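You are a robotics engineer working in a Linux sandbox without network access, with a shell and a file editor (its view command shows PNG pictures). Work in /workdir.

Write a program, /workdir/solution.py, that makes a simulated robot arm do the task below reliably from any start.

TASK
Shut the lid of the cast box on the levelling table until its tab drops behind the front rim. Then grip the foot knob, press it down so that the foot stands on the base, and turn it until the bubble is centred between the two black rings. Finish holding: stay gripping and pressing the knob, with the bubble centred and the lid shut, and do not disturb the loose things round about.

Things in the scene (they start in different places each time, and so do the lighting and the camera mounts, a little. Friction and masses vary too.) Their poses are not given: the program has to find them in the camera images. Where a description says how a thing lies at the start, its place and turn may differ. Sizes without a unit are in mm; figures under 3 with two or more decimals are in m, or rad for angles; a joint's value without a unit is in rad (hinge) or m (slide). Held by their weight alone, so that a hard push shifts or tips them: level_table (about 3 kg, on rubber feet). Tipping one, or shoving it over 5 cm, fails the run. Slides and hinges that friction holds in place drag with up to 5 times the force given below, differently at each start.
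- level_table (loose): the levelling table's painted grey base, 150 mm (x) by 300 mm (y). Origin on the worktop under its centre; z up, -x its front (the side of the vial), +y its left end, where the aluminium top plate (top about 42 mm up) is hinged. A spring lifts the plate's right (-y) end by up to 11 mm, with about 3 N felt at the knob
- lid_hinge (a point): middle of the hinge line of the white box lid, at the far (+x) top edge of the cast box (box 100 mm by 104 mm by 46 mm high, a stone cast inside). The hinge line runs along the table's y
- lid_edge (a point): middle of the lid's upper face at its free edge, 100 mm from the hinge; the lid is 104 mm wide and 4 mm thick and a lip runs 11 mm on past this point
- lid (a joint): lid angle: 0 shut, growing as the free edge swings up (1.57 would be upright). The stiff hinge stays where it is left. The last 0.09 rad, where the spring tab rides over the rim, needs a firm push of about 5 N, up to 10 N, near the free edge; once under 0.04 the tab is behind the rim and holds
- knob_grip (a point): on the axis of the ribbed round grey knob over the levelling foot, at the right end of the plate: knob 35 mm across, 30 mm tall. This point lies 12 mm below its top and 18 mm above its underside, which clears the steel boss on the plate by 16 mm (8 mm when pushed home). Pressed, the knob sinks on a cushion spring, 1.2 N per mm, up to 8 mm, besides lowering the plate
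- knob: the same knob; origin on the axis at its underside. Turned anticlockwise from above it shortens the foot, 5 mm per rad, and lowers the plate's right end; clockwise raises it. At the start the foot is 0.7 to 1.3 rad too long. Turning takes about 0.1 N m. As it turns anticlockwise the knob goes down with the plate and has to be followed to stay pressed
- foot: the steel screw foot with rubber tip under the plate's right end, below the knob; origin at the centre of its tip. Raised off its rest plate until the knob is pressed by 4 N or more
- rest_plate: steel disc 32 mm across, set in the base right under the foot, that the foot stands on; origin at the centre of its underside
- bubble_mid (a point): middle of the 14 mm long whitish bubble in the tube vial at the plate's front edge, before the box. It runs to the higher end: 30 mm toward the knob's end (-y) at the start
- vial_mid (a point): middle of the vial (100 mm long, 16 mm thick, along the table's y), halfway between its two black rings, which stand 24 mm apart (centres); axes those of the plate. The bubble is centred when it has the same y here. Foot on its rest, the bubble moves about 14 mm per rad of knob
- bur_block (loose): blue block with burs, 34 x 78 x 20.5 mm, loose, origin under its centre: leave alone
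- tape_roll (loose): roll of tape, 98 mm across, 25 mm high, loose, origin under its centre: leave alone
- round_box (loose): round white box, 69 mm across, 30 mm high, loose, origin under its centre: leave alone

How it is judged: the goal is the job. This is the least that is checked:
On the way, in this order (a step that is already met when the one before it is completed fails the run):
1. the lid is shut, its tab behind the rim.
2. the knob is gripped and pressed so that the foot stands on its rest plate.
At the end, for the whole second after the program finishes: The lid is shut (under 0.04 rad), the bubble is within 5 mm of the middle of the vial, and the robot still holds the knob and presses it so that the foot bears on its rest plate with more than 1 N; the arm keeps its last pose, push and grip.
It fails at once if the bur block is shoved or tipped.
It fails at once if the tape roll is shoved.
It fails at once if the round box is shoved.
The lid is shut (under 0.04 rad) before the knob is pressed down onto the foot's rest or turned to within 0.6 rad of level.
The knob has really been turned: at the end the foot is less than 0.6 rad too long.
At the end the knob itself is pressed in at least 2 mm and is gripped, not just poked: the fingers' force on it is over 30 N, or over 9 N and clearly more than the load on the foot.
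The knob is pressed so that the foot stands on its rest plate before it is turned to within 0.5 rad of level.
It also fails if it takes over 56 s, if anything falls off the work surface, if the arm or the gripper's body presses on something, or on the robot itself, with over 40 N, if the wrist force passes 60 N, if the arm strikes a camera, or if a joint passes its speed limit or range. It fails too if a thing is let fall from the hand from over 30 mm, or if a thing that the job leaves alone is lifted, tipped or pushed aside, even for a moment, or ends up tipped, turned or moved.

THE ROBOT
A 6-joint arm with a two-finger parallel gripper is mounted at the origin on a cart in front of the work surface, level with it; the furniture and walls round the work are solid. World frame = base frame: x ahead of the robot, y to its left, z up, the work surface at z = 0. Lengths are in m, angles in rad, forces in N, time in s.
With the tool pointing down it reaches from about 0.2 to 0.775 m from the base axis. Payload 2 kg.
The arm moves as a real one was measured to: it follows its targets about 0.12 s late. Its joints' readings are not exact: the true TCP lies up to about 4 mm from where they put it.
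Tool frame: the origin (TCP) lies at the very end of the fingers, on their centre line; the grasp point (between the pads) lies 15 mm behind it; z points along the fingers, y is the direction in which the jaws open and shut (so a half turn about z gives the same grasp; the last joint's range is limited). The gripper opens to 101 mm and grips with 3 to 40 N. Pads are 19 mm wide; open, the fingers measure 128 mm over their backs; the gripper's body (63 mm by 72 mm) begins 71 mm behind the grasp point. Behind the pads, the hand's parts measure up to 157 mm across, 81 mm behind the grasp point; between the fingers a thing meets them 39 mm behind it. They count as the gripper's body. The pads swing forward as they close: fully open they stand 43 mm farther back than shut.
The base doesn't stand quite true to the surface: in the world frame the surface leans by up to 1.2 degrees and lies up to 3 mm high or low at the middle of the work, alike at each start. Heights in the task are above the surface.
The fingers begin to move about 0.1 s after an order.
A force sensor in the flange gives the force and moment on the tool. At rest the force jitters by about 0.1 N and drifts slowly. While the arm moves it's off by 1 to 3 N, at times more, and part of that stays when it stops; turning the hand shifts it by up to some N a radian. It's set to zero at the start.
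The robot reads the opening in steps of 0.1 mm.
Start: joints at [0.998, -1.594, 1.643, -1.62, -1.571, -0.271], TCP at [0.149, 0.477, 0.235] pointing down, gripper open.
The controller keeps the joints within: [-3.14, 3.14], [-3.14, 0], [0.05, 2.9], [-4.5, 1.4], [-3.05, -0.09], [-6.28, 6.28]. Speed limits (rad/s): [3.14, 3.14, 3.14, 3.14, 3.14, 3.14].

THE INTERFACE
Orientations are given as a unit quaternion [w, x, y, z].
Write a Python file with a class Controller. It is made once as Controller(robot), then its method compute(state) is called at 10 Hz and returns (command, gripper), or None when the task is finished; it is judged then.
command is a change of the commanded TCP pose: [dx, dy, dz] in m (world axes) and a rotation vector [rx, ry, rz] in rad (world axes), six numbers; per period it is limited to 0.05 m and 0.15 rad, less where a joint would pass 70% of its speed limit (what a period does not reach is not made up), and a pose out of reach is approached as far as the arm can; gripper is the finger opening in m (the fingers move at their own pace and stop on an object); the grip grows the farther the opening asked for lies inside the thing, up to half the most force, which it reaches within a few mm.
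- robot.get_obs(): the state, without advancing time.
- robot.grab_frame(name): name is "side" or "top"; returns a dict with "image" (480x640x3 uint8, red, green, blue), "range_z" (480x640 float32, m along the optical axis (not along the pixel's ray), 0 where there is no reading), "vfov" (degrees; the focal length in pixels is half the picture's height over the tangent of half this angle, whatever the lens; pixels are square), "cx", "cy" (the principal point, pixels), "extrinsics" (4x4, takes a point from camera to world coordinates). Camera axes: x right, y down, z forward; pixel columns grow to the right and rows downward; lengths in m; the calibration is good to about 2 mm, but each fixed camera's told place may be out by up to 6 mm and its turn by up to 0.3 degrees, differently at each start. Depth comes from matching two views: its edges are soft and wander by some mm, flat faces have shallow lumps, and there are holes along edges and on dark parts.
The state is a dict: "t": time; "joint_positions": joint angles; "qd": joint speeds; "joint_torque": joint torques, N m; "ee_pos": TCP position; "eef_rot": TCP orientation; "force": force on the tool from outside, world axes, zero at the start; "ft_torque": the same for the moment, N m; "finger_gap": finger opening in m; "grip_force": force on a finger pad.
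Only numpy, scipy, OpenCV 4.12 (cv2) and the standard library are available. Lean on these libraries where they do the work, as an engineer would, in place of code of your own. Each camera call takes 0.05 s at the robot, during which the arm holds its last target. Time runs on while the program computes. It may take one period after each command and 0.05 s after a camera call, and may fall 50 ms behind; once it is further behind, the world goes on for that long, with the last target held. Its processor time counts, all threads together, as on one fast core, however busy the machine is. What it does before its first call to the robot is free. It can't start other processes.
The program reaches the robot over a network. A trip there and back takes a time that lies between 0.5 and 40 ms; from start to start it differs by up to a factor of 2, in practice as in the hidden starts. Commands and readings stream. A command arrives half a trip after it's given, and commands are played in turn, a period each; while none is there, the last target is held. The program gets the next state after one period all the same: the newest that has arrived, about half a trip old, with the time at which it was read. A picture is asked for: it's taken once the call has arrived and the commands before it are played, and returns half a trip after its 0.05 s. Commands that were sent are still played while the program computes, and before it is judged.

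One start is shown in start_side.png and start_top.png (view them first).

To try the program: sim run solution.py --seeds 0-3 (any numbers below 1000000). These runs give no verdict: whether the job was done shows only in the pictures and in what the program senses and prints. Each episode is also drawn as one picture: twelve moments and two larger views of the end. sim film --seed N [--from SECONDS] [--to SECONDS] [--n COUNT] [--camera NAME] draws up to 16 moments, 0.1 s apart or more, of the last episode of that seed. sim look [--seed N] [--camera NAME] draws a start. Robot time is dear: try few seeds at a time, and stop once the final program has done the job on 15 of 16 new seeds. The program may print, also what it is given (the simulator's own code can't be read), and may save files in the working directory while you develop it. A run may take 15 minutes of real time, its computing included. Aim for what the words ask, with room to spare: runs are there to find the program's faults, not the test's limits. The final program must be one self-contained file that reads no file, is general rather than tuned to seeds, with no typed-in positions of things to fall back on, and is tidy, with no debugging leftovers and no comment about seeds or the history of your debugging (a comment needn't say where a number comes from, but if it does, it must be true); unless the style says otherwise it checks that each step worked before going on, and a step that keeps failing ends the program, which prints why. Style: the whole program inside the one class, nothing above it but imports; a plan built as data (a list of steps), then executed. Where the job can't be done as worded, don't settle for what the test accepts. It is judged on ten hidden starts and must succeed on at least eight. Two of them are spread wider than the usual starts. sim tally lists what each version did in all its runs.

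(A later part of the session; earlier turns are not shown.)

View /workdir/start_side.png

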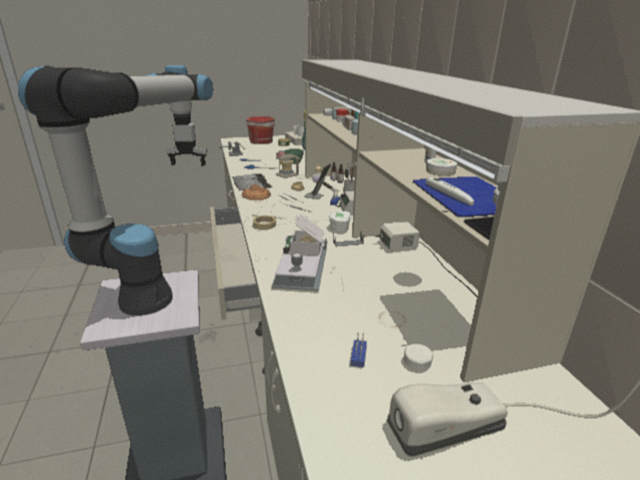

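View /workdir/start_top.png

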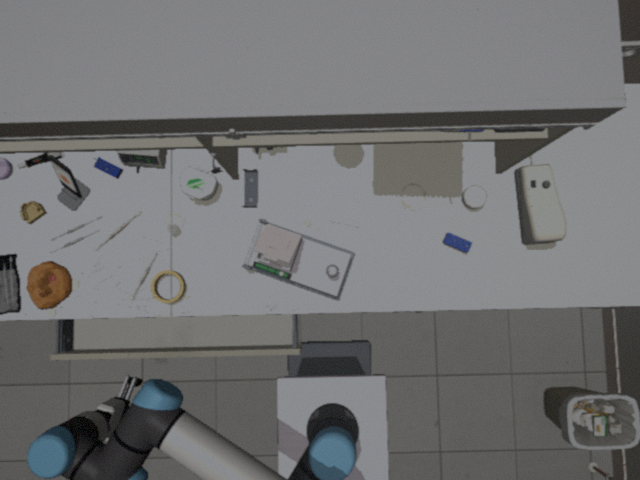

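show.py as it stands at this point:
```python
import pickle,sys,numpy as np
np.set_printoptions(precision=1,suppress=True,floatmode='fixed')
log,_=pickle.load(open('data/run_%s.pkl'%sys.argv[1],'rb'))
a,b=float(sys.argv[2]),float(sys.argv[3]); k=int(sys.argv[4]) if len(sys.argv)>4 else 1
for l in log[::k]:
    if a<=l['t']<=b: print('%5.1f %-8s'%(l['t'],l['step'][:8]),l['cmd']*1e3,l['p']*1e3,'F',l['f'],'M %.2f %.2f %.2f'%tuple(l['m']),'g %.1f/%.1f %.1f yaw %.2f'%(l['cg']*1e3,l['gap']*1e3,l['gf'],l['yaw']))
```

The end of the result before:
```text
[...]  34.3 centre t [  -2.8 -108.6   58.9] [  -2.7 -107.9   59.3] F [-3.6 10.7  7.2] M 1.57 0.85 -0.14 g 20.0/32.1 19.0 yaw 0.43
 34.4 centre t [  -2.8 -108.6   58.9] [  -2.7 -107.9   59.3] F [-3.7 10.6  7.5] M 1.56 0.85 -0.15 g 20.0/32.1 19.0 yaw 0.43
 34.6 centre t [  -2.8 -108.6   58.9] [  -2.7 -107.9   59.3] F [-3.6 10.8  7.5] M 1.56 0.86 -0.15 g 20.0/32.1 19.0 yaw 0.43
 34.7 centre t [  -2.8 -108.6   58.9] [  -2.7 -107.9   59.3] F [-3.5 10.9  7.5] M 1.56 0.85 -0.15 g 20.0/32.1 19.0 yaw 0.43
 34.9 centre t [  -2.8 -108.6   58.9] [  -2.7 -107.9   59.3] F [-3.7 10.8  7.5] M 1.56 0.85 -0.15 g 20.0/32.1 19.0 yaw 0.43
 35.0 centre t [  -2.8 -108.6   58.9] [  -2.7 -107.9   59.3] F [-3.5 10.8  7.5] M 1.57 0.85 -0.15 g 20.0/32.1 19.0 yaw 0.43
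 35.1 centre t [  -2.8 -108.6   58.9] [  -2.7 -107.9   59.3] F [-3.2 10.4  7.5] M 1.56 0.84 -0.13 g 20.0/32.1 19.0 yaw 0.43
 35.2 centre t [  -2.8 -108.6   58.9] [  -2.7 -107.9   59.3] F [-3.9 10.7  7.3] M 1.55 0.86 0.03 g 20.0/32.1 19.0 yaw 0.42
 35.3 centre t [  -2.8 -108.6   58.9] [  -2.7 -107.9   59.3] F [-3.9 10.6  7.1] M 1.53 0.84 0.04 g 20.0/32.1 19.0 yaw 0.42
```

View /workdir/pics/film_7_0.png

```bash
cd /workdir; python show.py 23825870 14.8 22.4 | cut -c1-150
```

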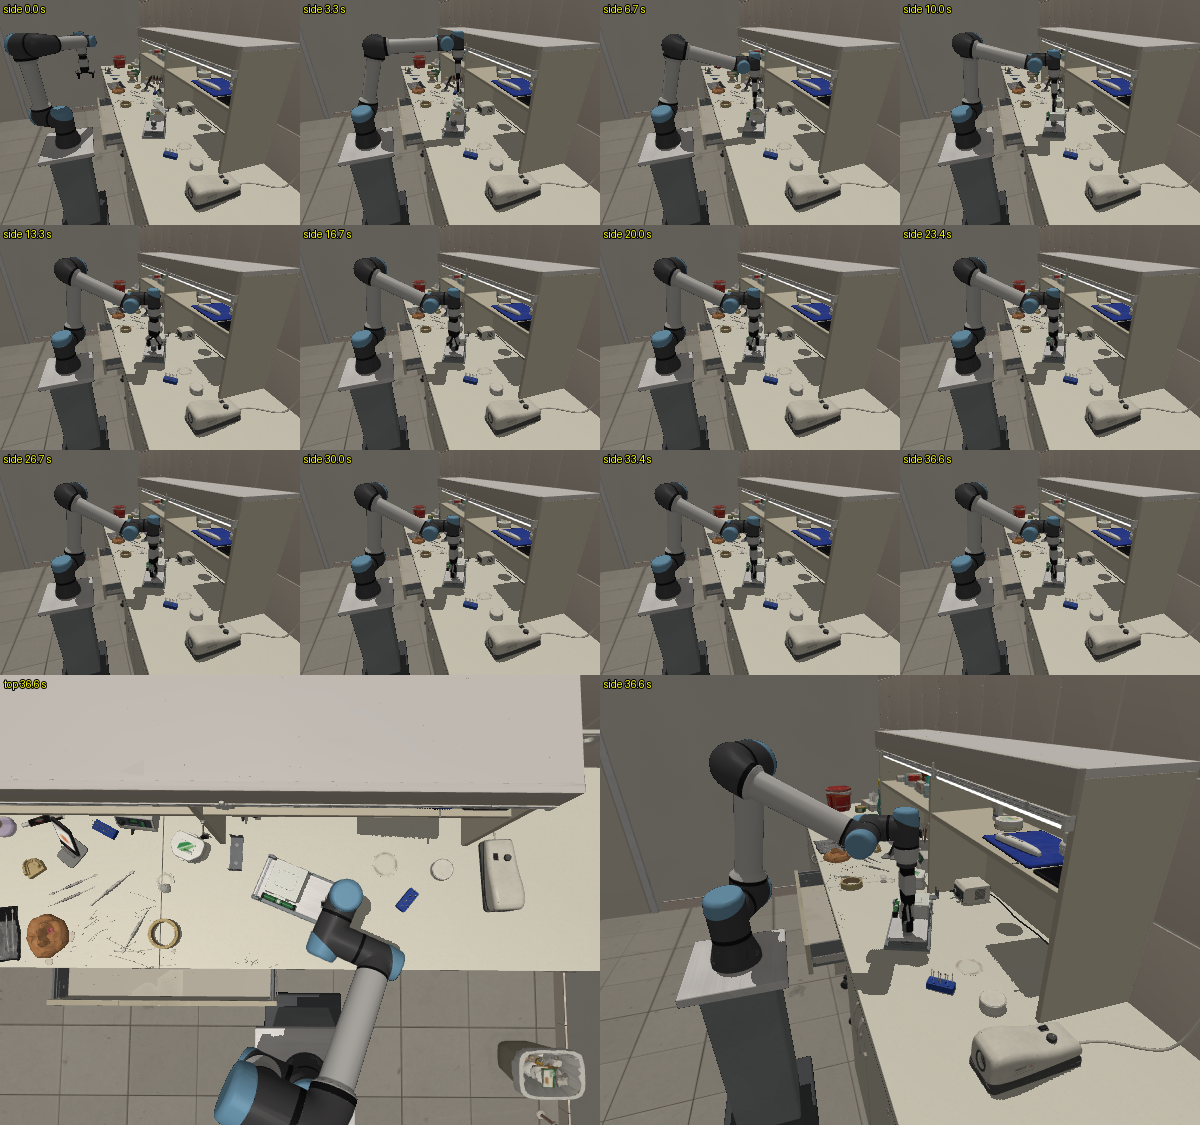

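```text
 14.8 centre o [   0.0 -105.0   76.0] [  -0.0 -105.0   76.0] F [-0.2  0.1 -0.0] M -0.02 -0.17 -0.03 g 45.5/48.5 0.0 yaw 1.07
 14.9 centre o [   0.0 -105.0   76.0] [  -0.0 -105.0   76.0] F [ 0.1  0.1 -0.0] M -0.03 -0.16 -0.03 g 44.0/47.0 0.0 yaw 1.07
 15.0 centre o [   0.0 -105.0   76.0] [  -0.0 -105.0   76.0] F [-0.4  0.0  0.1] M -0.03 -0.16 -0.03 g 42.5/45.5 0.0 yaw 1.07
 15.1 centre o [   0.0 -105.0   76.0] [  -0.0 -105.0   76.0] F [-0.1  0.1 -0.1] M -0.02 -0.17 -0.03 g 41.0/44.0 0.0 yaw 1.07
 15.2 centre o [   0.0 -105.0   76.0] [  -0.0 -105.0   76.0] F [-0.1  0.2  0.0] M -0.03 -0.17 -0.02 g 39.5/42.5 0.0 yaw 1.07
 15.3 centre o [   0.0 -105.0   76.0] [  -0.0 -105.0   76.0] F [0.1 0.1 0.2] M -0.03 -0.17 -0.03 g 38.0/41.0 0.0 yaw 1.07
 15.4 centre o [   0.0 -105.0   76.0] [   0.0 -105.0   76.0] F [-0.5 -0.2  0.0] M -0.03 -0.16 -0.03 g 36.5/39.6 0.0 yaw 1.07
 15.5 centre o [   0.0 -105.0   76.0] [  -0.0 -105.0   76.0] F [-0.2 -0.2  0.1] M -0.03 -0.17 -0.02 g 35.0/38.1 0.0 yaw 1.07
 15.6 centre o [   0.0 -105.0   76.0] [  -0.0 -105.0   76.0] F [-0.3  0.4  0.4] M 0.06 -0.01 -0.03 g 33.5/36.5 0.3 yaw 1.07
 15.7 centre o [  -0.2 -104.9   76.0] [  -0.4 -104.8   75.9] F [-2.7  2.0  0.7] M 0.42 0.74 -0.04 g 33.5/35.2 1.6 yaw 1.07
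 15.8 centre o [  -0.4 -104.8   76.0] [  -0.7 -104.7   75.7] F [-5.5  2.1  0.1] M 0.53 1.47 -0.02 g 33.5/33.6 2.7 yaw 1.07
 15.9 centre o [  -0.5 -104.7   76.0] [  -0.8 -104.6   75.7] F [-5.2  2.2  0.2] M 0.54 1.35 -0.03 g 33.5/33.6 2.5 yaw 1.07
 16.0 centre o [  -0.7 -104.6   76.0] [  -0.8 -104.6   75.8] F [-4.7  2.2  0.3] M 0.47 1.15 -0.03 g 33.5/33.6 2.2 yaw 1.07
 16.1 centre o [  -0.9 -104.5   76.0] [  -0.9 -104.5   75.8] F [-4.0  2.0  0.2] M 0.39 0.96 -0.03 g 33.5/33.6 1.9 yaw 1.07
 16.2 centre o [  -1.1 -104.4   76.0] [  -1.0 -104.5   75.9] F [-3.4  1.6  0.5] M 0.32 0.75 -0.03 g 33.5/33.6 1.5 yaw 1.07
 16.3 centre o [  -1.2 -104.3   76.0] [  -1.1 -104.4   75.9] F [-3.1  1.4  0.5] M 0.25 0.57 -0.02 g 33.5/33.5 1.2 yaw 1.07
 16.4 centre o [  -1.4 -104.2   76.0] [  -1.2 -104.3   75.9] F [-2.2  0.8  0.5] M 0.18 0.39 -0.03 g 33.5/33.5 0.9 yaw 1.07
 16.5 centre o [  -1.6 -104.1   76.0] [  -1.3 -104.3   76.0] F [-1.8  1.0  0.7] M 0.10 0.19 -0.03 g 33.5/33.5 0.5 yaw 1.07
 16.6 centre o [  -1.8 -104.0   76.0] [  -1.4 -104.2   76.0] F [-0.8  0.7  0.1] M 0.05 -0.04 -0.03 g 33.5/33.5 0.2 yaw 1.07
 16.7 centre o [  -1.9 -103.9   76.0] [  -1.5 -104.2   76.0] F [-0.8  0.9 -0.4] M -0.01 -0.16 -0.03 g 33.5/33.5 0.0 yaw 1.07
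 16.8 centre o [  -1.9 -103.9   76.0] [  -1.7 -104.1   76.0] F [-0.1  0.5 -0.8] M -0.07 -0.27 -0.03 g 33.5/33.5 0.2 yaw 1.07
 16.9 centre o [  -1.9 -103.9   76.0] [  -1.8 -104.0   76.1] F [ 0.5  0.0 -0.6] M -0.16 -0.46 -0.03 g 33.5/33.5 0.5 yaw 1.07
 17.0 centre o [  -1.9 -103.9   76.0] [  -1.8 -104.0   76.1] F [ 0.8  0.1 -0.7] M -0.19 -0.50 -0.02 g 33.5/33.5 0.6 yaw 1.07
 17.1 centre o [  -1.9 -103.9   76.0] [  -1.8 -104.0   76.1] F [ 0.8 -0.1 -0.6] M -0.19 -0.52 -0.02 g 33.5/33.5 0.6 yaw 1.07
 17.2 centre o [  -1.9 -103.9   76.0] [  -1.8 -104.0   76.1] F [ 0.8 -0.1 -0.7] M -0.19 -0.51 -0.02 g 68.0/33.5 0.6 yaw 1.07
 17.3 centre o [  -1.9 -103.9   76.0] [  -1.8 -104.0   76.1] F [ 1.0 -0.2 -0.7] M -0.19 -0.51 -0.03 g 68.0/33.5 0.6 yaw 1.07
 17.4 centre o [  -1.9 -103.9   76.0] [  -1.9 -103.9   76.0] F [-0.3  0.1 -0.7] M -0.03 -0.16 -0.03 g 68.0/41.7 0.0 yaw 1.07
 17.5 centre o [  -1.9 -103.9   76.0] [  -1.9 -103.9   76.0] F [-0.4  0.1 -0.2] M -0.03 -0.16 -0.02 g 68.0/54.4 0.0 yaw 1.07
 17.6 centre o [  -1.9 -103.9   76.0] [  -1.9 -103.9   76.0] F [-0.2  0.0 -0.4] M -0.05 -0.16 -0.03 g 68.0/66.9 0.0 yaw 1.07
 17.7 centre o [  -1.9 -103.9   76.0] [  -1.9 -103.9   76.0] F [-0.8  0.6 -0.7] M -0.03 -0.17 -0.03 g 68.0/68.0 0.0 yaw 1.07
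 17.8 centre o [  -1.9 -103.9   76.0] [  -1.9 -103.9   76.0] F [-0.6  0.2 -0.3] M -0.02 -0.15 -0.03 g 68.0/68.0 0.0 yaw 1.06
 17.9 centre o [  -1.9 -103.9   76.0] [  -1.9 -103.9   76.0] F [ 0.0  0.6 -0.5] M -0.02 -0.18 -0.03 g 68.0/68.0 0.0 yaw 1.03
 18.0 centre o [  -1.9 -103.9   76.0] [  -1.9 -103.9   76.0] F [ 0.1 -0.0 -0.5] M -0.03 -0.20 -0.03 g 68.0/68.0 0.0 yaw 0.98
 18.1 centre o [  -1.9 -103.9   76.0] [  -1.9 -103.9   76.0] F [ 1.0  0.1 -0.7] M -0.04 -0.21 -0.03 g 68.0/68.0 0.0 yaw 0.92
 18.2 centre o [  -1.9 -103.9   76.0] [  -1.9 -103.9   76.0] F [ 1.0 -2.0 -0.6] M -0.09 -0.21 -0.03 g 68.0/68.0 0.0 yaw 0.83
 18.3 centre o [  -1.9 -103.9   76.0] [  -1.9 -103.9   76.0] F [ 2.1 -1.9 -0.4] M -0.11 -0.25 -0.05 g 68.0/68.0 0.0 yaw 0.73
 18.4 centre o [  -1.9 -103.9   76.0] [  -1.9 -103.9   76.0] F [ 1.9 -2.1  0.1] M -0.10 -0.26 -0.05 g 68.0/68.0 0.0 yaw 0.63
 18.5 centre o [  -1.9 -103.9   76.0] [  -1.9 -103.9   76.0] F [ 2.8 -2.9 -0.3] M -0.12 -0.28 -0.07 g 68.0/68.0 0.0 yaw 0.51
 18.6 centre o [  -1.9 -103.9   76.0] [  -1.9 -103.9   76.0] F [ 2.4 -3.0 -0.7] M -0.16 -0.27 -0.06 g 68.0/68.0 0.0 yaw 0.39
 18.7 centre o [  -1.9 -103.9   76.0] [  -1.9 -103.9   76.0] F [ 3.5 -4.4 -0.4] M -0.20 -0.29 -0.08 g 68.0/68.0 0.0 yaw 0.27
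 18.8 centre o [  -1.9 -103.9   76.0] [  -1.9 -103.9   76.0] F [ 3.6 -4.2 -0.5] M -0.22 -0.32 -0.09 g 68.0/68.0 0.0 yaw 0.15
 18.9 centre o [  -1.9 -103.9   76.0] [  -1.9 -103.9   76.0] F [ 4.9 -5.6 -0.2] M -0.23 -0.34 -0.10 g 68.0/68.0 0.0 yaw 0.03
 19.0 centre o [  -1.9 -103.9   76.0] [  -1.9 -103.9   76.0] F [ 4.9 -7.5 -0.7] M -0.27 -0.34 -0.11 g 68.0/68.0 0.0 yaw -0.09
 19.1 centre o [  -1.9 -103.9   76.0] [  -1.9 -103.9   76.0] F [ 4.0 -7.3  0.3] M -0.28 -0.32 -0.11 g 68.0/68.0 0.0 yaw -0.19
 19.2 centre o [  -1.9 -103.9   76.0] [  -1.9 -103.9   76.0] F [ 4.2 -7.7  0.4] M -0.30 -0.33 -0.12 g 68.0/68.0 0.0 yaw -0.28
 19.3 centre o [  -1.9 -103.9   76.0] [  -1.9 -103.9   76.0] F [ 3.9 -9.5 -0.8] M -0.35 -0.31 -0.12 g 68.0/68.0 0.0 yaw -0.36
 19.4 centre o [  -1.9 -103.9   76.0] [  -1.9 -103.9   76.0] F [ 4.3 -9.3 -0.4] M -0.35 -0.32 -0.13 g 68.0/68.0 0.0 yaw -0.43
 19.5 centre o [  -1.9 -103.9   76.0] [  -1.9 -103.9   76.0] F [ 4.4 -9.4  0.2] M -0.35 -0.33 -0.13 g 68.0/68.0 0.0 yaw -0.47
 19.6 centre o [  -1.9 -103.9   76.0] [  -1.9 -103.9   76.0] F [ 4.4 -9.0  0.0] M -0.34 -0.33 -0.13 g 68.0/68.0 0.0 yaw -0.49
 19.7 centre o [  -1.9 -103.9   76.0] [  -1.9 -103.9   76.0] F [ 3.9 -9.4  0.5] M -0.35 -0.32 -0.13 g 68.0/68.0 0.0 yaw -0.50
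 19.8 centre o [  -1.9 -103.9   76.0] [  -1.9 -103.9   76.0] F [ 4.0 -9.6  0.4] M -0.35 -0.32 -0.13 g 68.0/68.0 0.0 yaw -0.50
 19.9 centre o [  -1.9 -103.9   76.0] [  -1.9 -103.9   76.0] F [ 4.1 -9.4  0.1] M -0.35 -0.32 -0.13 g 68.0/68.0 0.0 yaw -0.50
 20.0 centre o [  -1.9 -103.9   76.0] [  -2.0 -103.9   76.0] F [-0.1  0.1 -0.0] M -0.35 -0.32 -0.12 g 66.5/68.0 0.0 yaw -0.50
 20.1 centre o [  -1.9 -103.9   76.0] [  -1.9 -103.9   76.0] F [-0.3 -0.1  0.3] M -0.35 -0.31 -0.12 g 65.0/68.0 0.0 yaw -0.50
 20.2 centre o [  -1.9 -103.9   76.0] [  -1.9 -103.9   76.0] F [-0.1 -0.1  0.2] M -0.35 -0.32 -0.12 g 63.5/66.5 0.0 yaw -0.50
 20.3 centre o [  -1.9 -103.9   76.0] [  -1.9 -103.9   76.0] F [ 0.1 -0.2  0.4] M -0.35 -0.32 -0.12 g 62.0/65.0 0.0 yaw -0.50
 20.4 centre o [  -1.9 -103.9   76.0] [  -1.9 -103.9   76.0] F [-0.0 -0.2  0.2] M -0.36 -0.32 -0.13 g 60.5/63.5 0.0 yaw -0.50
 20.5 centre o [  -1.9 -103.9   76.0] [  -1.9 -103.9   76.0] F [ 0.0 -0.2  0.1] M -0.35 -0.33 -0.12 g 59.0/62.0 0.0 yaw -0.50
 20.6 centre o [  -1.9 -103.9   76.0] [  -1.9 -103.9   76.0] F [ 0.1 -0.0 -0.1] M -0.36 -0.32 -0.13 g 57.5/60.5 0.0 yaw -0.50
 20.7 centre o [  -1.9 -103.9   76.0] [  -1.9 -103.9   76.0] F [ 0.0 -0.1  0.2] M -0.35 -0.32 -0.13 g 56.0/59.0 0.0 yaw -0.50
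 20.8 centre o [  -1.9 -103.9   76.0] [  -1.9 -103.9   76.0] F [0.2 0.0 0.1] M -0.35 -0.32 -0.13 g 54.5/57.5 0.0 yaw -0.50
 20.9 centre o [  -1.9 -103.9   76.0] [  -1.9 -103.9   76.0] F [-0.3  0.1  0.1] M -0.35 -0.31 -0.13 g 53.0/55.9 0.0 yaw -0.50
 21.0 centre o [  -1.9 -103.9   76.0] [  -1.9 -103.9   76.0] F [-0.2 -0.0  0.2] M -0.35 -0.31 -0.13 g 51.5/54.6 0.0 yaw -0.50
 21.1 centre o [  -1.9 -103.9   76.0] [  -1.9 -103.9   76.0] F [-0.3  0.1 -0.2] M -0.35 -0.31 -0.12 g 50.0/53.0 0.0 yaw -0.50
 21.2 centre o [  -1.9 -103.9   76.0] [  -1.9 -103.9   76.0] F [ 0.3 -0.1  0.2] M -0.35 -0.32 -0.13 g 48.5/51.5 0.0 yaw -0.50
 21.3 centre o [  -1.9 -103.9   76.0] [  -1.9 -103.9   76.0] F [-0.1  0.1 -0.4] M -0.35 -0.31 -0.13 g 47.0/50.0 0.0 yaw -0.50
 21.4 centre o [  -1.9 -103.9   76.0] [  -1.9 -103.9   76.0] F [-0.2 -0.1  0.1] M -0.35 -0.31 -0.13 g 45.5/48.5 0.0 yaw -0.50
 21.5 centre o [  -1.9 -103.9   76.0] [  -1.9 -103.9   76.0] F [-0.0 -0.2  0.5] M -0.35 -0.32 -0.13 g 44.0/47.0 0.0 yaw -0.50
 21.6 centre o [  -1.9 -103.9   76.0] [  -1.9 -103.9   76.0] F [-0.1  0.0  0.1] M -0.36 -0.33 -0.13 g 42.5/45.5 0.0 yaw -0.50
 21.7 centre o [  -1.9 -103.9   76.0] [  -1.9 -103.9   76.0] F [0.3 0.1 0.2] M -0.35 -0.31 -0.12 g 41.0/44.0 0.0 yaw -0.50
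 21.8 centre o [  -1.9 -103.9   76.0] [  -1.9 -103.9   76.0] F [0.0 0.0 0.2] M -0.34 -0.32 -0.12 g 39.5/42.5 0.0 yaw -0.50
 21.9 centre o [  -1.9 -103.9   76.0] [  -1.9 -103.9   76.0] F [-0.1 -0.1  0.4] M -0.35 -0.31 -0.12 g 38.0/41.0 0.0 yaw -0.50
 22.0 centre o [  -1.9 -103.9   76.0] [  -1.9 -104.0   76.0] F [ 0.1 -0.1  0.1] M -0.36 -0.31 -0.13 g 36.5/39.6 0.0 yaw -0.50
 22.1 centre o [  -1.9 -103.9   76.0] [  -1.9 -103.9   76.0] F [ 0.1 -0.1  0.2] M -0.35 -0.31 -0.12 g 35.0/38.1 0.0 yaw -0.50
 22.2 centre o [  -1.9 -103.9   76.0] [  -1.9 -104.0   76.0] F [-0.3 -0.5  0.3] M -0.51 -0.22 -0.12 g 33.5/36.5 0.3 yaw -0.50
 22.3 centre o [  -2.0 -104.1   76.0] [  -2.1 -104.3   75.9] F [-2.0 -2.9  0.7] M -1.36 0.29 -0.13 g 33.5/35.2 1.8 yaw -0.50
```

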